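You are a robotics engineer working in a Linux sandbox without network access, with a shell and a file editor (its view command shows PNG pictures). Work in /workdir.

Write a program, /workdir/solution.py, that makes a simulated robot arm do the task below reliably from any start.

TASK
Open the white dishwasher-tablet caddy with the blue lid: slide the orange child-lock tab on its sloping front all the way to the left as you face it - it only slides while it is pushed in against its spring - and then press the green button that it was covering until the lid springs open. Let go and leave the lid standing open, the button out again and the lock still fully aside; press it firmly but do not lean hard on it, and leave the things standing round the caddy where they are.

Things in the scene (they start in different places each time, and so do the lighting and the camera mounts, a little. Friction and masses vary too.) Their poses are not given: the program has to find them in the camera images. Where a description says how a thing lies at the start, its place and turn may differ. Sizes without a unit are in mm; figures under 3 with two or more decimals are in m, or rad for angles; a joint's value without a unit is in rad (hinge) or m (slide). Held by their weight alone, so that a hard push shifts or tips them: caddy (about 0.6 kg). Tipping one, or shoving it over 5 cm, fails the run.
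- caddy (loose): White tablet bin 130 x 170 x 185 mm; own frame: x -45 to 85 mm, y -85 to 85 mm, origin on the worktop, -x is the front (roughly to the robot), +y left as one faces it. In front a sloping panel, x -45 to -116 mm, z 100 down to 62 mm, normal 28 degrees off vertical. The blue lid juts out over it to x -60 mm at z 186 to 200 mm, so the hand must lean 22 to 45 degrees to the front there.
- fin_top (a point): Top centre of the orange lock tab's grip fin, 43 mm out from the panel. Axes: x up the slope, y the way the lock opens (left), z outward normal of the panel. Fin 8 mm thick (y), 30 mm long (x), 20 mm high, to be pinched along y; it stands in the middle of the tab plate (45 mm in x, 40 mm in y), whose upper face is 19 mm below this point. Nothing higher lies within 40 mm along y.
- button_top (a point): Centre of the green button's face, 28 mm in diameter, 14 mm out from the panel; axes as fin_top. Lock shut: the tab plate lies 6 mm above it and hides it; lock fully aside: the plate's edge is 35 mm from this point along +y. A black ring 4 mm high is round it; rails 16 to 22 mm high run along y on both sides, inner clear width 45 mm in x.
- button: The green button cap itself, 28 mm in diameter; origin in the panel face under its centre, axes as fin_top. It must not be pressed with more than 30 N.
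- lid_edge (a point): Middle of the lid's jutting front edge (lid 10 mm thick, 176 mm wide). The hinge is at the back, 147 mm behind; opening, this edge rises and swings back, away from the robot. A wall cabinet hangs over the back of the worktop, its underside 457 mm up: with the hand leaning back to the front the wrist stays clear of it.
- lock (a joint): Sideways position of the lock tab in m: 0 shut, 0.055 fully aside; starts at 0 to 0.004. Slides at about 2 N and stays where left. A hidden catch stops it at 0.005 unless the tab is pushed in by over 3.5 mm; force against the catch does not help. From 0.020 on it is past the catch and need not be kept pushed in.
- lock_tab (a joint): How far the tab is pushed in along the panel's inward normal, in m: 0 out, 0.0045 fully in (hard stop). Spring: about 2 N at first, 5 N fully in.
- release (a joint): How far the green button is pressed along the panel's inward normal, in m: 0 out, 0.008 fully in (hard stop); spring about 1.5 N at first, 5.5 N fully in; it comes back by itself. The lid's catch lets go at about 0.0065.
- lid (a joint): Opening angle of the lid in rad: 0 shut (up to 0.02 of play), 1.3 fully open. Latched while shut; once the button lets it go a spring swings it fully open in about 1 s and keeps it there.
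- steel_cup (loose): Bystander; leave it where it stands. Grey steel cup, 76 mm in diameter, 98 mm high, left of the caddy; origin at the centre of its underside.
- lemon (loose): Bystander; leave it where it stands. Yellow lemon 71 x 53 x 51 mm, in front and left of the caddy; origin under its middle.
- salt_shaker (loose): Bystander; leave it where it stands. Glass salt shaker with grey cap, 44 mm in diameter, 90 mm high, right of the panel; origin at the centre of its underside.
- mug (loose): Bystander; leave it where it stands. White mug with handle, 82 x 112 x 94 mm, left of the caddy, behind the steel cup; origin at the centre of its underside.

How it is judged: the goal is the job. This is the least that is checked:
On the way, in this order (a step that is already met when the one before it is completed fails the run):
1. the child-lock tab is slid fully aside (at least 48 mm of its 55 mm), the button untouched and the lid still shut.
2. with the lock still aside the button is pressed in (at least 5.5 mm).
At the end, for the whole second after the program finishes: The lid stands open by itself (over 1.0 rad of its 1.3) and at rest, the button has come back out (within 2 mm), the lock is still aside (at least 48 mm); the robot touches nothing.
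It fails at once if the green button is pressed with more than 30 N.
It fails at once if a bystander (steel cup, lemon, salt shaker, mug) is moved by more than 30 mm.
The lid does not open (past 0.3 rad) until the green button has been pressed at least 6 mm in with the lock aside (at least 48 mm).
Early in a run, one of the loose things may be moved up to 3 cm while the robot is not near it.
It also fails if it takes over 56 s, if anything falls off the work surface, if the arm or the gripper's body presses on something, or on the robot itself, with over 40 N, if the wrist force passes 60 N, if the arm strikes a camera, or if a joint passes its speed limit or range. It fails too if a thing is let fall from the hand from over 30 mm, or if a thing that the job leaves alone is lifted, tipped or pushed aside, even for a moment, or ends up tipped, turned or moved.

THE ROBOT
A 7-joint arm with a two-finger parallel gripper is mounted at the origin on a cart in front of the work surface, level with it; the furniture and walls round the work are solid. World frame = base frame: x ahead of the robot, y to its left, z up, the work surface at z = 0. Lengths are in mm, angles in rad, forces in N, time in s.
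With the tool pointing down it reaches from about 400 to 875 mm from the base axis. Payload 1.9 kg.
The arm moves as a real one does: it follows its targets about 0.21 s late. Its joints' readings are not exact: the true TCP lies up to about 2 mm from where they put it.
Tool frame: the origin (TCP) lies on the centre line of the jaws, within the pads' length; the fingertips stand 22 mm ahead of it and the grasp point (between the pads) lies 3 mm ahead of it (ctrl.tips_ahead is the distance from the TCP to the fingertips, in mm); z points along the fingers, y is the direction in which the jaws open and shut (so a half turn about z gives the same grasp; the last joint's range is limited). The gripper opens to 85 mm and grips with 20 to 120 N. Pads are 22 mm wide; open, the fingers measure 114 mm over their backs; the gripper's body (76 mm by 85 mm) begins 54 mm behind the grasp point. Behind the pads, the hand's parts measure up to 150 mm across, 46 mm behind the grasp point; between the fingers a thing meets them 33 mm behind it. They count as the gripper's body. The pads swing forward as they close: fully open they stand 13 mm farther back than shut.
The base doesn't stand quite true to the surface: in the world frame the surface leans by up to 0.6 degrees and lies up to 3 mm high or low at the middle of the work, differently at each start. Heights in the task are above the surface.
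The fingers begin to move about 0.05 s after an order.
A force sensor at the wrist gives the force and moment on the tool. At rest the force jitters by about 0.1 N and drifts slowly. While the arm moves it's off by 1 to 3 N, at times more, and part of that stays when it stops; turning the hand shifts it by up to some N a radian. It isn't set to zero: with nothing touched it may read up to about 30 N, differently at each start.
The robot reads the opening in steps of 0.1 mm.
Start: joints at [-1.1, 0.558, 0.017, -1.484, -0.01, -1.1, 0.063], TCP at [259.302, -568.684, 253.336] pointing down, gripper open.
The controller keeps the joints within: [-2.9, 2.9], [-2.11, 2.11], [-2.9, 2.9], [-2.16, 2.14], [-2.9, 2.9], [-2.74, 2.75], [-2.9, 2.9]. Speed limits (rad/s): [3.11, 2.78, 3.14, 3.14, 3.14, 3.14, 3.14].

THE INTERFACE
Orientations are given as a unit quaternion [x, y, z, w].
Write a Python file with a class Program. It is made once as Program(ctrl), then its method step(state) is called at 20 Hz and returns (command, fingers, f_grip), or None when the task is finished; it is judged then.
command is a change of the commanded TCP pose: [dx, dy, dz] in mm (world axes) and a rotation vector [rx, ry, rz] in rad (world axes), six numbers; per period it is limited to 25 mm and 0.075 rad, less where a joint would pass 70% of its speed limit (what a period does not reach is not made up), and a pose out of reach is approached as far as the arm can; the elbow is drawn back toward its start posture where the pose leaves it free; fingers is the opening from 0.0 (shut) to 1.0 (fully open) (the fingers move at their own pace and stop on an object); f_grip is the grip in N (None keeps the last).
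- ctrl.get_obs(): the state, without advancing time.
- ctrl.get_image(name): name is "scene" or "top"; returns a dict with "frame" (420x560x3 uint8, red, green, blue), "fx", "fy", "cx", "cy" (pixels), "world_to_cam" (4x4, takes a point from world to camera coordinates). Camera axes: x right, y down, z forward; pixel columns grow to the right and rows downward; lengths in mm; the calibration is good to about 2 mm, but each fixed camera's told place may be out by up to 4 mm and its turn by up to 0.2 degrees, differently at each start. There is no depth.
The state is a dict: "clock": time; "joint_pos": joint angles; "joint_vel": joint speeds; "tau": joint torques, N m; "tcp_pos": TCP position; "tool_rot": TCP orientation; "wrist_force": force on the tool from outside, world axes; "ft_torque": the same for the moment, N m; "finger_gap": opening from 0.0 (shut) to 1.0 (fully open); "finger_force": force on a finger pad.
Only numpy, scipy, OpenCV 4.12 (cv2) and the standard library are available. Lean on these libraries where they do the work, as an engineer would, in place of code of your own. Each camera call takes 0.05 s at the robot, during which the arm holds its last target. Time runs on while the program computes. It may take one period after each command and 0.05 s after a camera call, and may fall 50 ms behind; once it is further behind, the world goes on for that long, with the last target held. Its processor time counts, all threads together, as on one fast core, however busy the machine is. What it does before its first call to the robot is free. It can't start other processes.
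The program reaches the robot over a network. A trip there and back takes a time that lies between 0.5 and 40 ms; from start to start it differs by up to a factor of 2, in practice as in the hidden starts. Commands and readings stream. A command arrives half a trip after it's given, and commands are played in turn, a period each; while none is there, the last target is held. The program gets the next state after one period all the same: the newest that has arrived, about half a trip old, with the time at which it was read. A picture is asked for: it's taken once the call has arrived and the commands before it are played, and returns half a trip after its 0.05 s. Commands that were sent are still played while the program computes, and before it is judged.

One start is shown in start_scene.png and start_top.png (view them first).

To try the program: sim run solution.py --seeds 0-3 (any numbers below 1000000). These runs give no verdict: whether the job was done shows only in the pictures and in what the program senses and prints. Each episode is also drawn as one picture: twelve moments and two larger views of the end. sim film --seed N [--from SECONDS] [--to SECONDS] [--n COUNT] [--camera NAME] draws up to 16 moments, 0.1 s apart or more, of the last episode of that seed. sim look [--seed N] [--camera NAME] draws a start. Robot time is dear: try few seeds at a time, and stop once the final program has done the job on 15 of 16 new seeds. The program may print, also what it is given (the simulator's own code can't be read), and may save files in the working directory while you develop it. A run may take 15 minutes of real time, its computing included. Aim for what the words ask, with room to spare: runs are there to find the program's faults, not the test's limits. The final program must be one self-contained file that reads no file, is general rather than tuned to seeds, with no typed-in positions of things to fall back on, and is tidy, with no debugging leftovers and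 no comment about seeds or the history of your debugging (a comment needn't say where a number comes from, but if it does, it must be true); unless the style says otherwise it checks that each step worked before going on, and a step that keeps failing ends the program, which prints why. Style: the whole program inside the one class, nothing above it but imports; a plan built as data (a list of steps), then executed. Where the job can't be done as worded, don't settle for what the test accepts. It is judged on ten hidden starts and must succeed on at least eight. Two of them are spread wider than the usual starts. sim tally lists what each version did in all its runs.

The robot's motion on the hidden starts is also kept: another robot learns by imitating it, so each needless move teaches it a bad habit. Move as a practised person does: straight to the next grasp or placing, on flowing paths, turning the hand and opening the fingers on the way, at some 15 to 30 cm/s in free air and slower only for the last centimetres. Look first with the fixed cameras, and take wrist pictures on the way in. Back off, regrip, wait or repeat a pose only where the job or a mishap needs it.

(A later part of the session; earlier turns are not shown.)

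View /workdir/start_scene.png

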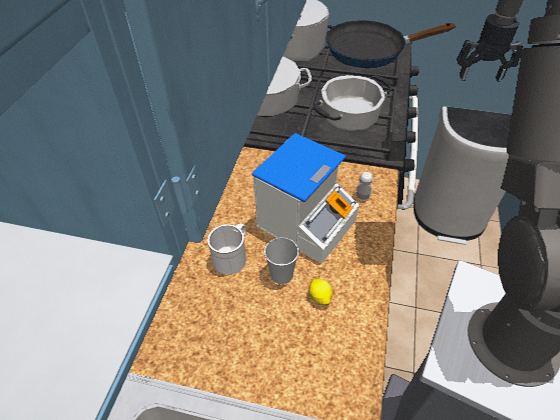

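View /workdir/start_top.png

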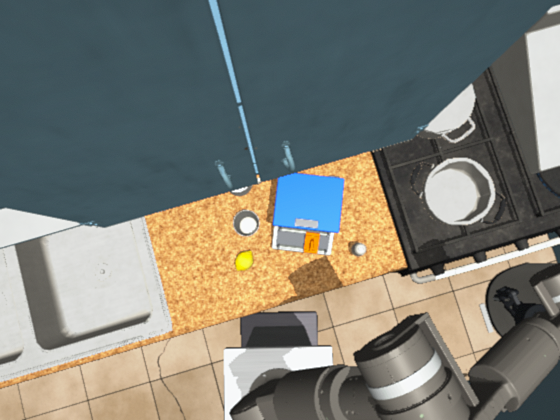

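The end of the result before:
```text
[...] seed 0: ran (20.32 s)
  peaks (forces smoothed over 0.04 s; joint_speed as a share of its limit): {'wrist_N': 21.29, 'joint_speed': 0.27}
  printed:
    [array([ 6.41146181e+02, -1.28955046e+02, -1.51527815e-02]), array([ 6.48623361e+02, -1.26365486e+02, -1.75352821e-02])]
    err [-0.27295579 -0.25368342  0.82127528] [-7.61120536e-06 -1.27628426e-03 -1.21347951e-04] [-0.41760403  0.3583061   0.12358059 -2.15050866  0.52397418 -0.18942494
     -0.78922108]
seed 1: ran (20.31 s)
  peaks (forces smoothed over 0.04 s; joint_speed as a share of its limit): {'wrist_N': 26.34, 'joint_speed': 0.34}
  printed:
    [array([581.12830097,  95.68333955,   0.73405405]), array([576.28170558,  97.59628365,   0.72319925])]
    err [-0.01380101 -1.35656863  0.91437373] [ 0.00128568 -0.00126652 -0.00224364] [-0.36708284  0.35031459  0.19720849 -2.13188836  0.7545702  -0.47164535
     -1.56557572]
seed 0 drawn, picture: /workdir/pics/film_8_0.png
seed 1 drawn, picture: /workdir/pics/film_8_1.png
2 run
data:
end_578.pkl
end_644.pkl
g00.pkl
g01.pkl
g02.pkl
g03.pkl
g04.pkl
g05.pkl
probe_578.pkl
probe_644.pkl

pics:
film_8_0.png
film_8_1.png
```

```bash
cd /workdir; cat > pl.py <<'E'
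import pickle,sys,numpy as np
from scipy.spatial.transform import Rotation as Ro
log,pose=pickle.load(open(sys.argv[1],'rb'))
Rz=Ro.from_euler('z',pose[2]).as_matrix();A=Rz@Ro.from_euler('y',-28,degrees=True).as_matrix();O=Rz@[-80.5,0,81]+[pose[0],pose[1],0]
np.set_printoptions(precision=2,suppress=True,linewidth=200,floatmode='fixed')
for i,l in enumerate(log):
    if l['ph']=='fly' and i%4: continue
    print('%5.2f %-6s'%(l['clock'],l['ph']),(l['cmd']-O)@A-[0,0,22],(l['tcp_pos']-O)@A-[0,0,22],l['wrist_force']@A,'%.1f %.1f'%(l['finger_gap']*85,l['finger_force']),l['joint_pos'] if l['ph']=='fly' else '')
E
python3 pl.py data/probe_644.pkl | cut -c1-170 | head -300; python3 -c "import matplotlib"
```

View /workdir/pics/film_8_0.png

View /workdir/pics/film_8_1.png

```text
 0.00 fly    [-182.54 -446.94  269.20] [-182.55 -446.96  269.20] [-1.40  4.20 -7.16] 85.0 0.0 [-1.10  0.56  0.02 -1.48 -0.01 -1.10  0.06]
 0.31 fly    [-181.36 -444.23  268.42] [-182.09 -447.03  270.01] [-1.48  4.13 -7.19] 65.9 0.0 [-1.10  0.56  0.02 -1.48 -0.01 -1.10  0.06]
 0.51 fly    [-176.27 -432.52  265.08] [-181.17 -447.13  271.09] [-1.54  3.63 -6.96] 36.0 0.0 [-1.10  0.55  0.02 -1.49 -0.01 -1.10  0.06]
 0.71 fly    [-165.61 -408.03  257.99] [-178.17 -436.89  267.85] [-2.21  3.74 -6.66] 29.9 0.0 [-1.09  0.54  0.02 -1.51 -0.01 -1.08  0.06]
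 0.91 fly    [-149.14 -370.19  246.77] [-168.22 -414.71  261.08] [-2.24  3.63 -7.54] 29.9 0.0 [-1.05  0.51  0.02 -1.57 -0.00 -1.04  0.06]
 1.11 fly    [-127.87 -321.31  231.71] [-153.94 -381.57  251.79] [-2.20  4.31 -7.06] 29.9 0.0 [-1.01  0.47  0.02 -1.65  0.01 -0.99  0.06]
 1.31 fly    [-103.68 -265.74  213.64] [-133.19 -336.42  237.67] [-4.07  4.46 -6.65] 29.9 0.0 [-0.94  0.41  0.03 -1.74  0.02 -0.91  0.06]
 1.51 fly    [ -78.94 -208.89  193.69] [-109.30 -283.55  220.48] [-2.81  4.57 -7.44] 29.9 0.0 [-0.85  0.36  0.04 -1.84  0.03 -0.83  0.06]
 1.71 fly    [ -55.92 -155.99  173.15] [ -84.50 -227.81  201.13] [-3.39  4.58 -7.10] 29.9 0.0 [-0.75  0.32  0.06 -1.93  0.04 -0.74  0.07]
 1.91 fly    [ -36.40 -111.14  153.25] [ -61.10 -174.28  180.86] [-4.05  3.74 -6.62] 29.9 0.0 [-0.65  0.28  0.08 -2.01  0.04 -0.64  0.08]
 2.11 fly    [-21.40 -76.68 135.00] [ -40.91 -127.34  160.95] [-5.13  4.12 -6.27] 29.9 0.0 [-0.56  0.27  0.09 -2.07  0.04 -0.54  0.06]
 2.31 fly    [-11.08 -52.96 119.18] [-22.85 -88.53 143.85] [-5.69  4.10 -5.40] 29.9 0.0 [-0.47  0.27  0.09 -2.11  0.05 -0.44  0.02]
 2.51 fly    [ -4.86 -38.66 106.24] [ -9.35 -58.32 127.71] [-7.43  2.52 -6.78] 29.9 0.0 [-0.40  0.29  0.08 -2.13  0.10 -0.36 -0.08]
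 2.71 fly    [ -1.69 -31.38  96.36] [ -2.53 -40.75 113.95] [-7.53  2.95 -6.99] 29.9 0.0 [-0.36  0.31  0.07 -2.14  0.18 -0.29 -0.23]
 2.91 fly    [ -0.41 -28.45  89.49] [  0.70 -32.58 103.75] [-7.33  1.70 -6.87] 29.9 0.0 [-0.35  0.32  0.07 -2.15  0.28 -0.25 -0.40]
 3.11 fly    [ -0.06 -27.63  85.34] [  2.51 -27.12  96.17] [-7.45  2.29 -6.95] 29.9 0.0 [-0.36  0.34  0.08 -2.15  0.38 -0.22 -0.56]
 3.31 fly    [ -0.00 -27.50  83.44] [  3.25 -25.47  91.19] [-7.87  1.21 -6.96] 29.9 0.0 [-0.38  0.34  0.10 -2.15  0.46 -0.20 -0.68]
 3.51 fly    [ -0.00 -27.50  83.00] [  3.42 -25.25  88.51] [-8.08  1.59 -6.83] 29.9 0.0 [-0.40  0.35  0.11 -2.15  0.50 -0.19 -0.75]
 3.71 fly    [ -0.00 -27.50  83.00] [  1.53 -26.46  85.38] [-8.20  1.16 -6.88] 29.9 0.0 [-0.41  0.35  0.12 -2.15  0.52 -0.19 -0.78]
 3.91 fly    [ -0.00 -27.50  83.00] [  0.37 -27.55  84.13] [-8.03  1.41 -6.92] 29.9 0.0 [-0.42  0.36  0.12 -2.15  0.52 -0.19 -0.79]
 4.11 fly    [ -0.00 -27.50  83.00] [  0.19 -27.76  83.91] [-8.05  1.48 -6.67] 29.9 0.0 [-0.42  0.36  0.12 -2.15  0.52 -0.19 -0.79]
 4.21 down   [ -0.00 -27.50  82.63] [  0.15 -27.76  83.85] [-8.08  1.39 -6.68] 29.9 0.0 
 4.26 down   [ -0.00 -27.50  81.57] [  0.14 -27.76  83.83] [-7.97  1.35 -6.79] 29.9 0.0 
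 4.31 down   [ -0.00 -27.50  79.90] [  0.14 -27.75  83.78] [-8.09  1.43 -6.86] 29.9 0.0 
 4.36 down   [ -0.00 -27.50  77.70] [  0.17 -27.76  83.64] [-8.13  1.46 -6.68] 29.9 0.0 
 4.41 down   [ -0.00 -27.50  75.03] [  0.20 -27.78  83.26] [-8.14  1.60 -6.48] 29.9 0.0 
 4.46 down   [  0.00 -27.50  71.98] [  0.20 -27.77  82.51] [-7.95  1.49 -6.74] 29.9 0.0 
 4.51 down   [ -0.00 -27.50  68.63] [  0.13 -27.74  81.30] [-7.96  1.31 -6.67] 29.9 0.0 
 4.56 down   [  0.00 -27.50  65.05] [ -0.06 -27.66  79.58] [-7.91  1.77 -6.82] 29.9 0.0 
 4.61 down   [  0.00 -27.50  61.31] [ -0.36 -27.57  77.38] [-7.96  1.50 -6.47] 29.9 0.0 
 4.66 down   [  0.00 -27.50  57.50] [ -0.77 -27.45  74.76] [-7.92  1.05 -6.70] 29.9 0.0 
 4.71 down   [  0.00 -27.50  53.69] [ -1.27 -27.31  71.78] [-8.04  1.02 -6.24] 29.9 0.0 
 4.76 down   [  0.00 -27.50  49.95] [ -1.85 -27.17  68.52] [-8.11  1.02 -6.48] 29.9 0.0 
 4.81 down   [ -0.00 -27.50  46.37] [ -2.50 -26.99  65.06] [-8.22  0.94 -6.64] 29.9 0.0 
 4.86 down   [ -0.00 -27.50  43.02] [ -3.20 -26.81  61.48] [-7.90  0.99 -6.84] 29.9 0.0 
 4.91 down   [  0.00 -27.50  39.97] [ -3.82 -26.64  57.85] [-8.43  1.42 -6.82] 29.9 0.0 
 4.96 down   [  0.00 -27.50  37.30] [ -3.27 -26.80  54.26] [-8.11  1.41 -6.58] 29.9 0.0 
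 5.01 down   [ -0.00 -27.50  35.10] [ -2.32 -27.08  50.76] [-7.65  1.04 -6.89] 29.9 0.0 
 5.06 down   [  0.00 -27.50  33.43] [ -1.60 -27.28  47.41] [-8.07  0.98 -7.06] 29.9 0.0 
 5.11 down   [ -0.00 -27.50  32.37] [ -1.16 -27.38  44.29] [-8.59  1.23 -6.79] 29.9 0.0 
 5.16 down   [ -0.00 -27.50  32.00] [ -0.87 -27.45  41.47] [-8.87  0.96 -7.06] 29.9 0.0 
 5.21 down   [ -0.00 -27.50  32.00] [ -0.68 -27.50  39.03] [-8.08  0.92 -7.00] 29.9 0.0 
 5.26 down   [ -0.00 -27.50  32.00] [ -0.52 -27.53  37.04] [-7.89  1.05 -6.80] 29.9 0.0 
 5.31 down   [ -0.00 -27.50  32.00] [ -0.38 -27.56  35.55] [-8.06  1.14 -7.29] 29.9 0.0 
 5.36 down   [ -0.00 -27.50  32.00] [ -0.22 -27.61  34.56] [-8.02  1.50 -6.67] 29.9 0.0 
 5.41 down   [ -0.00 -27.50  32.00] [ -0.03 -27.67  33.97] [-8.25  1.61 -6.90] 29.9 0.0 
 5.46 down   [ -0.00 -27.50  32.00] [  0.19 -27.73  33.64] [-8.14  1.19 -6.61] 29.9 0.0 
 5.51 down   [ -0.00 -27.50  32.00] [  0.38 -27.78  33.47] [-8.03  1.25 -6.54] 29.9 0.0 
 5.56 down   [ -0.00 -27.50  32.00] [  0.53 -27.80  33.37] [-7.89  1.33 -6.62] 29.9 0.0 
 5.61 down   [ -0.00 -27.50  32.00] [  0.62 -27.80  33.28] [-7.96  1.43 -6.67] 29.9 0.0 
 5.66 down   [ -0.00 -27.50  32.00] [  0.66 -27.80  33.20] [-7.95  1.38 -6.77] 29.9 0.0 
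 5.71 close  [ -0.00 -27.50  32.00] [  0.66 -27.80  33.12] [-7.96  1.24 -6.68] 29.9 0.0 
 5.76 close  [ -0.00 -27.50  32.00] [  0.63 -27.80  33.04] [-8.00  1.27 -6.76] 29.9 0.0 
 5.81 close  [ -0.00 -27.50  32.00] [  0.60 -27.80  32.97] [-8.00  1.51 -6.75] 29.9 0.0 
 5.86 close  [ -0.00 -27.50  32.00] [  0.58 -27.80  32.92] [-8.01  1.43 -6.69] 28.4 0.0 
 5.91 close  [ -0.00 -27.50  32.00] [  0.56 -27.80  32.88] [-8.06  1.41 -6.71] 26.9 0.0 
 5.96 close  [ -0.00 -27.50  32.00] [  0.54 -27.80  32.85] [-8.13  1.45 -6.79] 25.3 0.0 
 6.01 close  [ -0.00 -27.50  32.00] [  0.53 -27.80  32.83] [-8.07  1.41 -6.61] 23.8 0.0 
 6.06 close  [ -0.00 -27.50  32.00] [  0.52 -27.80  32.82] [-8.01  1.36 -6.66] 22.1 0.0 
 6.11 close  [ -0.00 -27.50  32.00] [  0.51 -27.81  32.81] [-8.03  1.30 -6.64] 20.6 0.0 
 6.16 close  [ -0.00 -27.50  32.00] [  0.51 -27.81  32.80] [-8.03  1.39 -6.73] 19.0 0.0 
 6.21 close  [ -0.00 -27.50  32.00] [  0.51 -27.81  32.80] [-8.12  1.35 -6.77] 17.4 0.0 
 6.26 close  [ -0.00 -27.50  32.00] [  0.50 -27.80  32.79] [-8.05  1.39 -6.72] 15.8 0.0 
 6.31 close  [ -0.00 -27.50  32.00] [  0.51 -27.80  32.79] [-8.15  1.36 -6.78] 14.3 0.0 
 6.36 close  [ -0.00 -27.50  32.00] [  0.50 -27.80  32.79] [-8.06  1.37 -6.77] 12.6 0.0 
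 6.41 close  [ -0.00 -27.50  32.00] [  0.50 -27.81  32.79] [-8.03  1.42 -6.72] 11.1 0.0 
 6.46 close  [ -0.00 -27.50  32.00] [  0.50 -27.80  32.78] [-8.08  1.32 -6.78] 9.5 0.0 
 6.51 close  [ -0.00 -27.50  32.00] [  0.50 -27.76  32.78] [-8.19  2.44 -6.26] 8.0 1.4 
 6.56 close  [ -0.00 -27.50  32.00] [  0.50 -27.78  32.78] [-7.81  2.21 -4.98] 7.3 21.5 
 6.61 close  [ -0.00 -27.50  32.00] [  0.51 -27.79  32.79] [-7.80  2.47 -4.99] 7.3 21.5 
 6.66 close  [ -0.00 -27.50  32.00] [  0.51 -27.78  32.79] [-7.77  2.45 -4.81] 7.3 21.5 
 6.71 close  [ -0.00 -27.50  32.00] [  0.50 -27.79  32.79] [-7.93  2.39 -4.87] 7.3 21.5 
 6.76 close  [ -0.00 -27.50  32.00] [  0.51 -27.79  32.79] [-7.74  2.38 -4.77] 7.3 21.5 
 6.81 close  [ -0.00 -27.50  32.00] [  0.51 -27.79  32.79] [-7.72  2.29 -4.91] 7.3 21.5 
 6.86 close  [ -0.00 -27.50  32.00] [  0.50 -27.78  32.79] [-7.91  2.37 -4.80] 7.3 21.5 
 6.91 close  [ -0.00 -27.50  32.00] [  0.51 -27.78  32.79] [-7.88  2.43 -4.87] 7.3 21.5 
 6.96 close  [ -0.00 -27.50  32.00] [  0.51 -27.78  32.79] [-7.82  2.42 -4.91] 7.3 21.5 
 7.01 close  [ -0.00 -27.50  32.00] [  0.50 -27.79  32.79] [-7.72  2.30 -4.80] 7.3 21.5 
 7.06 close  [ -0.00 -27.50  32.00] [  0.51 -27.78  32.79] [-7.75  2.41 -4.89] 7.3 21.5 
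 7.11 push   [ -0.00 -27.50  31.75] [  0.51 -27.79  32.79] [-7.88  2.45 -4.88] 7.3 21.5 
 7.16 push   [ -0.00 -27.50  31.50] [  0.51 -27.79  32.79] [-7.75  2.44 -4.85] 7.3 21.5 
 7.21 push   [ -0.00 -27.50  31.25] [  0.51 -27.79  32.79] [-7.85  2.34 -4.80] 7.3 21.5 
 7.26 push   [ -0.00 -27.50  31.00] [  0.50 -27.78  32.79] [-7.84  2.34 -4.81] 7.3 21.5 
 7.31 push   [  0.00 -27.50  30.75] [  0.50 -27.79  32.78] [-7.55  2.36 -4.82] 7.3 21.5 
 7.36 push   [  0.00 -27.50  30.50] [  0.48 -27.86  32.60] [-6.91  2.69 -4.65] 7.3 21.5 
 7.41 push   [  0.00 -27.50  30.25] [  0.50 -27.78  32.29] [-7.89  0.73 -4.36] 7.3 21.5 
 7.46 push   [  0.00 -27.50  30.00] [  0.50 -27.74  31.98] [-7.65  0.10 -4.26] 7.3 21.6 
 7.51 push   [  0.00 -27.50  29.75] [  0.40 -27.81  31.71] [-5.63  1.65 -4.20] 7.3 21.6 
 7.56 push   [  0.00 -27.50  29.50] [  0.55 -27.82  31.45] [-8.75  1.89 -4.03] 7.3 21.6 
 7.61 push   [  0.00 -27.50  29.25] [  0.59 -27.85  31.22] [-7.86  1.80 -3.96] 7.3 21.6 
 7.66 push   [ -0.00 -27.50  29.00] [  0.57 -27.85  30.99] [-7.32  1.56 -3.70] 7.3 21.6 
 7.71 push   [ -0.00 -27.50  28.75] [  0.59 -27.87  30.76] [-7.85  2.36 -3.47] 7.3 21.7 
 7.76 push   [ -0.00 -27.50  28.50] [  0.57 -27.86  30.52] [-7.57  2.22 -3.30] 7.3 21.7 
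 7.81 push   [ -0.00 -27.50  28.25] [  0.56 -27.85  30.29] [-7.26  2.11 -3.37] 7.3 21.7 
 7.86 push   [ -0.00 -27.50  28.00] [  0.55 -27.85  30.05] [-6.82  2.06 -2.95] 7.3 21.7 
 7.91 push   [ -0.00 -27.50  27.75] [  0.52 -27.82  29.81] [-6.53  1.78 -2.73] 7.3 21.8 
 7.96 push   [ -0.00 -27.50  27.50] [  0.50 -27.83  29.58] [-6.02  1.83 -2.61] 7.3 21.8 
 8.01 push   [ -0.00 -27.50  27.25] [  0.47 -27.82  29.34] [-5.50  1.65 -2.45] 7.3 21.8 
 8.06 push   [  0.00 -27.50  27.00] [  0.47 -27.81  29.11] [-5.88  1.84 -2.41] 7.3 21.8 
 8.11 push   [  0.00 -27.50  26.75] [  0.64 -27.84  28.85] [-7.63  1.66 -2.16] 7.3 21.8 
 8.16 push   [  0.00 -27.50  26.50] [  0.62 -27.84  28.58] [-7.17  1.56 -1.95] 7.3 21.9 
 8.21 push   [  0.00 -27.50  26.25] [  0.64 -27.86  28.32] [-7.53  2.16 -1.51] 7.3 21.9 
 8.26 push   [  0.00 -27.50  26.25] [  0.62 -27.87  28.08] [-6.96  1.98  3.42] 7.3 22.5 
 8.31 push   [  0.00 -27.50  26.25] [  0.72 -27.95  27.92] [-5.68  2.37  7.24] 7.3 23.0 
 8.36 push   [  0.00 -27.50  26.25] [  0.80 -28.00  27.81] [-5.21  2.25  9.46] 7.3 23.3 
 8.41 push   [  0.00 -27.50  26.25] [  0.87 -28.05  27.74] [-4.99  2.47 10.74] 7.3 23.5 
 8.46 push   [  0.00 -27.50  26.25] [  0.92 -28.08  27.69] [-4.69  2.66 11.57] 7.3 23.6 
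 8.51 push   [  0.00 -27.50  26.25] [  0.95 -28.09  27.65] [-4.58  2.76 12.16] 7.3 23.7 
 8.56 push   [  0.00 -27.50  26.25] [  0.98 -28.11  27.63] [-4.36  2.69 12.58] 7.3 23.7 
 8.61 push   [  0.00 -27.50  26.25] [  0.99 -28.13  27.61] [-4.44  2.57 12.81] 7.3 23.8 
 8.66 push   [  0.00 -27.50  26.25] [  1.00 -28.13  27.61] [-4.47  2.59 12.80] 7.3 23.8 
 8.71 push   [  0.00 -27.50  26.25] [  1.01 -28.14  27.60] [-4.32  2.54 12.97] 7.3 23.8 
 8.76 slide  [ -0.00 -26.50  26.25] [  1.01 -28.14  27.59] [-4.29  2.72 13.08] 7.3 23.8 
 8.81 slide  [  0.00 -25.50  26.25] [  1.02 -28.15  27.59] [-4.32  2.58 13.11] 7.3 23.8 
 8.86 slide  [ -0.00 -24.50  26.25] [  1.03 -28.16  27.59] [-4.46  2.61 12.75] 7.3 23.8 
 8.91 slide  [  0.00 -23.50  26.25] [  1.05 -28.18  27.58] [-4.46  2.72 12.42] 7.3 23.7 
 8.96 slide  [ -0.00 -22.50  26.25] [  1.08 -28.20  27.58] [-4.43  2.66 11.80] 7.3 23.6 
 9.01 slide  [  0.00 -21.50  26.25] [  1.10 -28.18  27.57] [-5.20  2.46 12.35] 7.3 23.7 
 9.06 slide  [ -0.00 -20.50  26.25] [  1.34 -28.01  27.52] [-5.72 -0.63  8.50] 7.3 23.2 
 9.11 slide  [  0.00 -19.50  26.25] [  1.71 -27.21  27.38] [-6.19 -0.73  5.68] 7.3 22.8 
 9.16 slide  [ -0.00 -18.50  26.25] [  2.05 -25.84  27.21] [-5.85 -0.40  5.42] 7.3 22.8 
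 9.21 slide  [  0.00 -17.50  26.25] [  2.47 -24.27  27.01] [-6.43 -0.59  4.59] 7.3 22.7 
 9.26 slide  [ -0.00 -16.50  26.25] [  2.70 -23.07  26.89] [-6.16 -0.28  4.54] 7.3 22.7 
 9.31 slide  [ -0.00 -15.50  26.25] [  2.82 -22.20  26.85] [-6.39 -0.58  4.06] 7.3 22.6 
 9.36 slide  [ -0.00 -14.50  26.25] [  2.92 -21.36  26.82] [-6.39 -0.15  3.63] 7.3 22.6 
 9.41 slide  [ -0.00 -13.50  26.25] [  3.02 -20.45  26.77] [-6.58 -0.35  3.59] 7.3 22.5 
 9.46 slide  [  0.00 -12.50  26.25] [  3.16 -19.47  26.71] [-6.68 -0.48  2.96] 7.3 22.5 
 9.51 slide  [ -0.00 -11.50  26.25] [  3.30 -18.48  26.66] [-6.93 -0.30  2.21] 7.3 22.4 
 9.56 slide  [  0.00 -10.50  26.25] [  3.43 -17.49  26.60] [-6.76 -0.34  1.73] 7.3 22.4 
 9.61 slide  [-0.00 -9.50 26.25] [  3.57 -16.50  26.55] [-6.53 -0.54  1.57] 7.3 22.3 
 9.66 slide  [ 0.00 -8.50 26.25] [  3.69 -15.51  26.50] [-6.89 -0.71  1.08] 7.3 22.2 
 9.71 slide  [-0.00 -7.50 26.25] [  3.81 -14.53  26.45] [-7.36 -0.46  0.44] 7.3 22.2 
 9.76 slide  [ 0.00 -6.50 26.25] [  3.93 -13.52  26.40] [-7.17 -0.50  0.08] 7.3 22.1 
 9.81 slide  [-0.00 -5.50 26.25] [  4.04 -12.53  26.36] [-7.44 -0.53 -0.37] 7.3 22.1 
 9.86 slide  [ 0.00 -4.50 26.25] [  4.16 -11.53  26.32] [-7.69 -0.44 -0.70] 7.3 22.0 
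 9.91 slide  [-0.00 -3.50 26.25] [  4.27 -10.54  26.28] [-7.76 -0.26 -1.35] 7.3 21.9 
 9.96 slide  [ 0.00 -2.50 26.25] [ 4.38 -9.54 26.24] [-7.84 -0.41 -1.75] 7.3 21.9 
10.01 slide  [-0.00 -1.50 26.25] [ 4.42 -8.60 26.23] [-7.90 -0.21 -1.81] 7.3 21.9 
10.06 slide  [ 0.00 -0.50 26.25] [ 4.40 -7.75 26.28] [-7.14  0.04 -1.79] 7.3 21.9 
10.11 slide  [-0.00  0.50 26.25] [ 4.40 -6.82 26.33] [-7.10 -0.40 -1.75] 7.3 21.9 
10.16 slide  [ 0.00  1.50 26.25] [ 4.41 -5.70 26.34] [-7.44 -0.01 -2.02] 7.3 21.9 
10.21 slide  [-0.00  2.50 26.25] [ 4.44 -4.45 26.34] [-8.10 -0.19 -1.79] 7.3 21.9 
10.26 slide  [ 0.00  3.50 26.25] [ 4.35 -3.17 26.33] [-5.92 -0.13 -1.81] 7.3 21.9 
10.31 slide  [-0.00  4.50 26.25] [ 4.27 -2.02 26.30] [-3.46 -0.69 -1.82] 7.3 21.9 
10.36 slide  [-0.00  5.50 26.25] [ 4.27 -0.72 26.25] [-3.55 -0.59 -1.16] 7.3 21.9 
10.41 slide  [-0.00  6.50 26.25] [ 4.27  0.47 26.22] [-3.94 -0.11  1.02] 7.3 22.2 
10.46 slide  [-0.00  7.50 26.25] [ 4.27  1.51 26.21] [-3.70 -0.22  1.65] 7.3 22.3 
10.51 slide  [ 0.00  8.50 26.25] [ 4.26  2.48 26.21] [-3.55 -0.41  2.54] 7.3 22.4 
10.56 slide  [-0.00  9.50 26.25] [ 4.25  3.46 26.21] [-3.55 -0.31  3.14] 7.3 22.5 
10.61 slide  [ 0.00 10.50 26.25] [ 4.25  4.44 26.21] [-3.58 -0.61  3.65] 7.3 22.5 
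10.66 slide  [-0.00 11.50 26.25] [ 4.24  5.42 26.21] [-3.18 -0.70  4.22] 7.3 22.6 
10.71 slide  [ 0.00 12.50 26.25] [ 4.23  6.41 26.21] [-3.38 -0.57  4.91] 7.3 22.7 
10.76 slide  [-0.00 13.50 26.25] [ 4.23  7.40 26.20] [-3.62 -0.64  5.60] 7.3 22.7 
10.81 slide  [ 0.00 14.50 26.25] [ 4.23  8.39 26.21] [-3.64 -0.65  5.81] 7.3 22.8 
10.86 slide  [-0.00 15.50 26.25] [ 4.22  9.38 26.21] [-3.65 -0.52  6.03] 7.3 22.8 
10.91 slide  [ 0.00 16.50 26.25] [ 4.22 10.38 26.21] [-3.28 -0.50  5.98] 7.3 22.9 
10.96 slide  [-0.00 17.50 26.25] [ 4.22 11.38 26.22] [-3.46 -0.36  6.04] 7.3 22.9 
11.01 slide  [ 0.00 18.50 26.25] [ 4.21 12.38 26.22] [-3.61 -0.43  6.40] 7.3 22.9 
11.06 slide  [-0.00 19.50 26.25] [ 4.22 13.38 26.23] [-3.47 -0.42  6.47] 7.3 22.9 
11.11 slide  [ 0.00 20.50 26.25] [ 4.21 14.38 26.24] [-3.87 -0.64  6.48] 7.3 22.9 
11.16 slide  [-0.00 21.50 26.25] [ 4.21 15.39 26.25] [-4.12 -0.25  6.57] 7.3 22.9 
11.21 slide  [ 0.00 22.50 26.25] [ 4.21 16.40 26.26] [-4.07 -0.13  6.33] 7.3 22.9 
11.26 slide  [-0.00 23.50 26.25] [ 4.21 17.42 26.27] [-4.00 -0.68  6.46] 7.3 22.9 
11.31 slide  [ 0.00 24.50 26.25] [ 4.21 18.43 26.29] [-4.05 -0.63  6.16] 7.3 22.9 
11.36 slide  [-0.00 25.50 26.25] [ 4.21 19.45 26.30] [-4.13 -0.49  5.90] 7.3 22.9 
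11.41 slide  [ 0.00 26.50 26.25] [ 4.21 20.47 26.32] [-4.02 -0.72  5.18] 7.3 22.8 
11.46 slide  [-0.00 27.50 26.25] [ 4.21 21.49 26.33] [-3.95 -0.54  4.81] 7.3 22.8 
11.51 slide  [-0.00 28.50 26.25] [ 4.22 22.51 26.35] [-4.28 -0.38  4.27] 7.3 22.7 
11.56 slide  [ 0.00 29.50 26.25] [ 4.22 23.54 26.37] [-4.28 -0.44  4.30] 7.3 22.7 
11.61 slide  [ 0.00 29.50 26.25] [ 4.22 24.57 26.39] [-4.43 -0.46  3.69] 7.3 22.6 
11.66 slide  [ 0.00 29.50 26.25] [ 4.22 25.59 26.41] [-4.18 -0.52  3.15] 7.3 22.5 
11.71 slide  [ 0.00 29.50 26.25] [ 4.22 26.57 26.43] [-4.36 -0.36  2.44] 7.3 22.4 
11.76 slide  [ 0.00 29.50 26.25] [ 4.22 27.35 26.45] [-4.35 -0.39  2.05] 7.3 22.4 
11.81 slide  [ 0.00 29.50 26.25] [ 4.23 27.93 26.45] [-4.52 -0.30  1.79] 7.3 22.3 
11.86 slide  [ 0.00 29.50 26.25] [ 4.23 28.32 26.46] [-4.52 -0.25  1.71] 7.3 22.3 
11.91 slide  [ 0.00 29.50 26.25] [ 4.23 28.57 26.46] [-4.39 -0.32  1.41] 7.3 22.3 
11.96 slide  [ 0.00 29.50 26.25] [ 4.23 28.71 26.47] [-4.37 -0.28  0.98] 7.3 22.3 
12.01 slide  [ 0.00 29.50 26.25] [ 4.23 28.81 26.47] [-4.53 -0.41  0.79] 7.3 22.3 
12.06 slide  [ 0.00 29.50 26.25] [ 4.23 28.86 26.48] [-4.44 -0.21  0.67] 7.3 22.2 
12.11 open   [ 0.00 29.50 26.25] [ 4.22 28.89 26.48] [-4.45 -0.32  0.73] 7.3 22.2 
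12.16 open   [ 0.00 29.50 26.25] [ 4.22 28.91 26.48] [-4.53 -0.15  0.66] 7.3 22.2 
12.21 open   [ 0.00 29.50 26.25] [ 3.92 29.07 26.43] [-7.68  0.89 -6.62] 13.2 0.0 
12.26 open   [ 0.00 29.50 26.25] [ 3.25 29.26 26.43] [-7.99  1.51 -6.80] 19.4 0.0 
12.31 open   [ 0.00 29.50 26.25] [ 2.57 29.44 26.44] [-8.16  1.32 -6.74] 19.9 0.0 
12.36 open   [ 0.00 29.50 26.25] [ 2.07 29.56 26.46] [-8.02  1.52 -6.89] 20.1 0.0 
12.41 open   [-0.00 29.50 28.65] [ 1.72 29.64 26.46] [-8.28  1.51 -6.57] 20.1 0.0 
12.46 open   [-0.00 29.50 31.04] [ 1.45 29.65 26.48] [-8.10  1.77 -6.60] 20.1 0.0 
12.51 open   [ 0.00 29.50 33.44] [ 1.10 29.24 26.59] [-8.00  1.83 -6.84] 20.1 0.0 
12.56 open   [-0.00 29.50 35.83] [ 0.65 28.65 26.78] [-7.73  1.43 -6.86] 20.1 0.0 
12.61 open   [ 0.00 29.50 38.23] [-0.18 28.60 27.42] [-8.12  1.74 -6.84] 20.1 0.0 
12.66 open   [-0.00 29.50 40.63] [-0.74 28.76 28.82] [-7.92  1.31 -6.91] 20.1 0.0 
12.71 open   [ 0.00 29.50 43.02] [-0.71 28.81 30.89] [-8.07  1.06 -6.73] 20.1 0.0 
12.76 open   [-0.00 29.50 45.42] [-0.36 28.85 33.39] [-8.09  1.41 -6.53] 20.1 0.0 
12.81 open   [ 0.00 29.50 47.81] [ 0.07 28.88 36.05] [-8.00  1.68 -6.66] 20.1 0.0 
12.86 open   [-0.00 29.50 50.21] [ 0.44 28.93 38.71] [-8.21  1.28 -6.76] 20.1 0.0 
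12.91 open   [ 0.00 29.50 52.60] [ 0.66 28.99 41.30] [-8.07  1.20 -6.88] 20.1 0.0 
12.96 open   [-0.00 29.50 55.00] [ 0.77 29.05 43.78] [-7.66  1.18 -6.47] 20.1 0.0 
13.01 open   [ 0.00 24.92 55.00] [ 0.78 29.09 46.19] [-7.76  0.91 -6.76] 20.1 0.0 
13.06 open   [-0.00 20.33 55.00] [ 0.74 29.11 48.55] [-7.88  1.54 -6.67] 20.1 0.0 
13.11 open   [-0.00 15.75 55.00] [ 0.75 28.77 50.77] [-7.97  1.99 -6.77] 14.1 0.0 
13.16 open   [ 0.00 11.17 55.00] [ 0.82 28.19 52.50] [-7.86  1.28 -6.60] 6.7 0.0 
13.21 open   [ 0.00  6.58 55.00] [ 0.68 27.44 53.70] [-7.63  2.35 -6.70] 0.5 0.0 
13.26 open   [-0.00  2.00 55.00] [-0.13 23.89 54.74] [-8.05  2.13 -6.60] 0.0 0.0 
13.31 open   [ 0.00 -2.58 55.00] [-1.20 19.13 55.42] [-8.04  1.09 -6.80] 0.0 0.0 
13.36 open   [ 0.00 -7.17 55.00] [-2.21 14.92 55.63] [-7.76  1.23 -6.87] 0.0 0.0 
13.41 open   [ -0.00 -11.75  55.00] [-3.17 11.15 55.57] [-7.83  1.64 -6.88] 0.0 0.0 
13.46 open   [  0.00 -16.33  55.00] [-4.17  7.30 55.50] [-7.73  1.89 -6.15] 0.0 0.0 
13.51 open   [  0.00 -20.92  55.00] [-5.30  3.14 55.56] [-8.09  1.98 -6.70] 0.0 0.0 
13.56 open   [ -0.00 -25.50  55.00] [-6.50 -1.26 55.71] [-9.00  1.66 -6.63] 0.0 0.0 
13.61 open   [ -0.00 -25.50  52.25] [-6.68 -5.89 55.91] [-8.26  1.58 -6.85] 0.0 0.0 
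13.66 open   [  0.00 -25.50  49.50] [ -6.32 -10.55  56.14] [-8.13  1.20 -6.59] 0.0 0.0 
13.71 open   [ -0.00 -25.50  46.75] [ -5.43 -15.00  56.35] [-8.72  1.14 -6.50] 0.0 0.0 
13.76 open   [ -0.00 -25.50  44.00] [ -3.51 -18.81  56.40] [-7.85  0.84 -6.31] 0.0 0.0 
13.81 open   [  0.00 -25.50  41.25] [ -1.73 -21.28  55.74] [-7.99  0.73 -5.89] 0.0 0.0 
13.86 open   [  0.00 -25.50  38.50] [ -0.91 -22.41  54.08] [-8.04  1.15 -6.09] 0.0 0.0 
13.91 open   [ -0.00 -25.50  35.75] [ -0.86 -22.82  51.61] [-8.20  1.35 -6.13] 0.0 0.0 
13.96 open   [  0.00 -25.50  33.00] [ -0.65 -23.63  48.67] [-8.46  1.14 -5.61] 0.0 0.0 
14.01 open   [  0.00 -25.50  30.25] [ -0.58 -24.23  45.55] [-7.95  1.25 -6.17] 0.0 0.0 
14.06 open   [ -0.00 -25.50  27.50] [ -0.58 -24.62  42.47] [-7.99  1.88 -6.43] 0.0 0.0 
14.11 open   [ -0.00 -25.50  24.75] [ -0.52 -24.94  39.49] [-7.84  1.42 -6.34] 0.0 0.0 
14.16 open   [  0.00 -25.50  22.00] [ -0.38 -25.22  36.63] [-8.05  1.74 -6.56] 0.0 0.0 
14.21 open   [  0.00 -25.50  22.00] [ -0.21 -25.45  33.85] [-7.70  1.17 -6.55] 0.0 0.0 
14.26 open   [  0.00 -25.50  22.00] [ -0.05 -25.46  31.11] [-8.15  1.14 -6.95] 0.0 0.0 
14.31 open   [  0.00 -25.50  22.00] [ -0.00 -25.43  28.55] [-7.99  1.52 -6.56] 0.0 0.0 
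14.36 open   [  0.00 -25.50  22.00] [ -0.09 -25.38  26.46] [-8.09  1.24 -6.91] 0.0 0.0 
14.41 open   [  0.00 -25.50  22.00] [ -0.17 -25.41  25.00] [-7.84  1.20 -6.90] 0.0 0.0 
14.46 open   [  0.00 -25.50  22.00] [ -0.14 -25.52  24.12] [-8.04  1.20 -6.85] 0.0 0.0 
14.51 open   [  0.00 -25.50  22.00] [  0.01 -25.65  23.66] [-7.87  1.40 -6.50] 0.0 0.0 
14.56 open   [  0.00 -25.50  22.00] [  0.24 -25.75  23.45] [-7.97  1.17 -6.60] 0.0 0.0 
14.61 press  [  0.00 -25.50  21.60] [  0.45 -25.80  23.36] [-8.00  1.18 -6.62] 0.0 0.0 
14.66 press  [ -0.00 -25.50  21.20] [  0.60 -25.81  23.30] [-8.19  1.25 -6.61] 0.0 0.0 
14.71 press  [ -0.00 -25.50  20.80] [  0.69 -25.81  23.21] [-8.00  1.30 -6.65] 0.0 0.0 
14.76 press  [ -0.00 -25.50  20.40] [  0.75 -25.82  23.05] [-8.04  1.30 -6.63] 0.0 0.0 
14.81 press  [ -0.00 -25.50  20.00] [  0.75 -25.82  22.79] [-7.85  1.45 -6.62] 0.0 0.0 
14.86 press  [ -0.00 -25.50  19.60] [  0.72 -25.80  22.44] [-8.21  1.21 -6.66] 0.0 0.0 
14.91 press  [  0.00 -25.50  19.20] [  0.66 -25.79  22.05] [-8.22  1.21 -6.68] 0.0 0.0 
14.96 press  [  0.00 -25.50  18.80] [  0.60 -25.78  21.62] [-8.05  1.37 -6.52] 0.0 0.0 
15.01 press  [  0.00 -25.50  18.40] [  0.55 -25.78  21.20] [-8.21  1.25 -6.55] 0.0 0.0 
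15.06 press  [  0.00 -25.50  18.00] [  0.51 -25.78  20.79] [-8.06  1.50 -6.50] 0.0 0.0 
15.11 press  [  0.00 -25.50  17.60] [  0.49 -25.79  20.38] [-8.04  1.48 -6.58] 0.0 0.0 
15.16 press  [ -0.00 -25.50  17.20] [  0.48 -25.79  19.98] [-8.24  1.42 -6.50] 0.0 0.0 
15.21 press  [ -0.00 -25.50  16.80] [  0.49 -25.80  19.59] [-8.14  1.23 -6.52] 0.0 0.0 
15.26 press  [ -0.00 -25.50  16.40] [  0.49 -25.81  19.19] [-8.13  1.27 -6.55] 0.0 0.0 
15.31 press  [ -0.00 -25.50  16.00] [  0.49 -25.81  18.80] [-8.18  1.30 -6.57] 0.0 0.0 
15.36 press  [ -0.00 -25.50  15.60] [  0.49 -25.81  18.40] [-7.99  1.15 -6.66] 0.0 0.0 
15.41 press  [  0.00 -25.50  15.20] [  0.49 -25.81  18.00] [-7.91  1.13 -6.38] 0.0 0.0 
15.46 press  [  0.00 -25.50  14.80] [  0.50 -25.81  17.60] [-7.87  1.47 -6.55] 0.0 0.0 
15.51 press  [  0.00 -25.50  14.40] [  0.50 -25.81  17.20] [-8.12  1.21 -6.59] 0.0 0.0 
15.56 press  [  0.00 -25.50  14.00] [  0.50 -25.81  16.80] [-8.10  1.01 -6.54] 0.0 0.0 
15.61 press  [  0.00 -25.50  13.60] [  0.50 -25.81  16.40] [-7.98  1.19 -6.70] 0.0 0.0 
15.66 press  [ -0.00 -25.50  13.20] [  0.50 -25.81  16.00] [-7.83  1.21 -6.99] 0.0 0.0 
15.71 press  [ -0.00 -25.50  12.80] [  0.50 -25.81  15.60] [-7.69  1.43 -6.64] 0.0 0.0 
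15.76 press  [ -0.00 -25.50  12.40] [  0.50 -25.81  15.20] [-7.66  1.40 -6.80] 0.0 0.0 
15.81 press  [ -0.00 -25.50  12.00] [  0.49 -25.80  14.80] [-7.95  1.29 -6.62] 0.0 0.0 
15.86 press  [ -0.00 -25.50  11.60] [  0.49 -25.81  14.40] [-8.03  1.41 -6.74] 0.0 0.0 
15.91 press  [  0.00 -25.50  11.20] [  0.50 -25.80  14.00] [-8.05  1.64 -6.77] 0.0 0.0 
15.96 press  [  0.00 -25.50  10.80] [  0.50 -25.80  13.60] [-8.04  1.51 -6.67] 0.0 0.0 
16.01 press  [  0.00 -25.50  10.40] [  0.49 -25.80  13.22] [-7.95  1.71 -4.30] 0.0 1.1 
16.06 press  [  0.00 -25.50  10.00] [  0.49 -25.80  12.85] [-7.85  1.63 -3.83] 0.0 1.4 
16.11 press  [  0.00 -25.50   9.60] [  0.49 -25.80  12.47] [-8.10  1.74 -3.76] 0.0 1.4 
16.16 press  [ -0.00 -25.50   9.20] [  0.49 -25.79  12.08] [-8.14  1.84 -3.58] 0.0 1.5 
16.21 press  [ -0.00 -25.50   8.80] [  0.49 -25.79  11.68] [-8.21  1.65 -3.42] 0.0 1.7 
16.26 press  [ -0.00 -25.50   8.40] [  0.49 -25.79  11.27] [-8.08  1.81 -3.07] 0.0 1.8 
16.31 press  [ -0.00 -25.50   8.00] [  0.49 -25.79  10.86] [-8.14  1.62 -2.65] 0.0 1.9 
16.36 press  [ -0.00 -25.50   7.60] [  0.49 -25.79  10.45] [-8.06  1.78 -2.48] 0.0 2.0 
16.41 press  [  0.00 -25.50   7.20] [  0.49 -25.78  10.04] [-8.28  1.78 -2.03] 0.0 2.2 
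16.46 press  [  0.00 -25.50   6.80] [  0.49 -25.78   9.64] [-8.14  1.82 -2.01] 0.0 2.2 
16.51 press  [  0.00 -25.50   6.40] [  0.49 -25.77   9.24] [-8.07  2.15 -1.98] 0.0 2.3 
16.56 press  [  0.00 -25.50   6.00] [  0.50 -25.78   8.84] [-8.14  1.95 -2.04] 0.0 2.3 
16.61 press  [ -0.00 -25.50   5.60] [  0.52 -25.79   8.44] [-8.07  2.08 -1.90] 0.0 2.5 
16.66 press  [ -0.00 -25.50   5.20] [  0.51 -25.79   8.04] [-8.04  2.16 -1.35] 0.0 2.6 
16.71 press  [ -0.00 -25.50   4.80] [  0.51 -25.78   7.64] [-8.03  2.36 -1.21] 0.0 2.7 
16.76 press  [ -0.00 -25.50   4.40] [  0.51 -25.78   7.23] [-8.14  2.37 -1.26] 0.0 2.7 
16.81 press  [ -0.00 -25.50   4.00] [  0.52 -25.78   6.83] [-8.05  2.33 -1.85] 0.0 2.3 
16.86 press  [  0.00 -25.50   3.60] [  0.51 -25.77   6.42] [-7.90  2.03 -1.78] 0.0 2.4 
16.91 press  [  0.00 -25.50   3.20] [  0.51 -25.77   6.01] [-7.76  2.09 -1.68] 0.0 2.5 
16.96 press  [  0.00 -25.50   2.80] [  0.51 -25.77   5.60] [-7.98  2.03 -1.42] 0.0 2.6 
17.01 press  [  0.00 -25.50   2.80] [  0.64 -25.86   5.25] [-6.28  2.16  4.89] 0.0 5.7 
17.06 press  [  0.00 -25.50   2.80] [  1.03 -26.08   4.96] [-5.34  2.34  7.88] 0.0 7.2 
17.11 press  [  0.00 -25.50   2.80] [  1.37 -26.24   4.72] [-4.87  2.59 10.11] 0.0 8.2 
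17.16 press  [  0.00 -25.50   2.80] [  1.61 -26.35   4.53] [-4.55  2.71 12.08] 0.0 9.2 
17.21 press  [  0.00 -25.50   2.80] [  1.78 -26.43   4.40] [-4.26  2.64 12.81] 0.0 9.8 
17.26 press  [  0.00 -25.50   2.80] [  1.90 -26.48   4.32] [-4.12  2.66 13.61] 0.0 10.1 
17.31 press  [  0.00 -25.50   2.80] [  1.97 -26.52   4.27] [-4.25  2.64 13.84] 0.0 10.2 
17.36 press  [  0.00 -25.50   2.80] [  2.02 -26.54   4.24] [-4.15  2.56 14.10] 0.0 10.4 
17.41 up     [  0.00 -25.50   7.16] [  2.05 -26.55   4.22] [-3.97  2.66 14.11] 0.0 10.4 
17.46 up     [ -0.00 -25.50  11.52] [  2.07 -26.56   4.21] [-4.03  2.66 14.16] 0.0 10.4 
17.51 up     [ -0.00 -25.50  15.88] [  2.07 -26.56   4.21] [-3.99  2.43 14.23] 0.0 10.4 
17.56 up     [ -0.00 -25.50  20.24] [  2.07 -26.56   4.22] [-4.39  2.48 13.49] 0.0 10.2 
17.61 up     [ -0.00 -25.50  24.60] [  2.23 -26.39   4.72] [-6.88 -0.03 -2.44] -0.0 2.5 
17.66 up     [ -0.00 -25.50  28.96] [  2.29 -26.42   6.44] [-7.05  1.87 -3.13] -0.0 2.0 
17.71 up     [  0.00 -25.50  33.32] [  2.45 -26.67   9.33] [-9.03  2.50 -4.52] 0.0 1.2 
17.76 up     [  0.00 -25.50  37.68] [  3.13 -27.36  13.29] [-8.72  1.51 -7.17] 0.0 0.0 
17.81 up     [  0.00 -25.50  42.04] [  4.35 -28.38  18.05] [-8.04  0.99 -6.78] 0.0 0.0 
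17.86 up     [  0.00 -25.50  46.40] [  5.05 -28.81  23.16] [-7.35  1.49 -7.20] 0.0 0.0 
17.91 up     [ -0.00 -25.50  50.76] [  4.57 -28.41  28.27] [-7.98  1.78 -6.94] 0.0 0.0 
17.96 up     [ -0.00 -25.50  55.12] [  3.86 -27.72  33.18] [-8.12  2.17 -5.88] 0.0 0.0 
18.01 up     [ -0.00 -25.50  59.48] [  3.29 -27.04  37.88] [-8.44  1.73 -6.77] 0.0 0.0 
18.06 up     [ -0.00 -25.50  63.84] [  2.85 -26.45  42.40] [-8.19  1.50 -6.69] 0.0 0.0 
18.11 up     [  0.00 -25.50  68.20] [  2.46 -25.96  46.80] [-8.29  1.72 -6.75] 0.0 0.0 
Traceback (most recent call last):
  File "<string>", line 1, in <module>
    import matplotlib
ModuleNotFoundError: No module named 'matplotlib'
```

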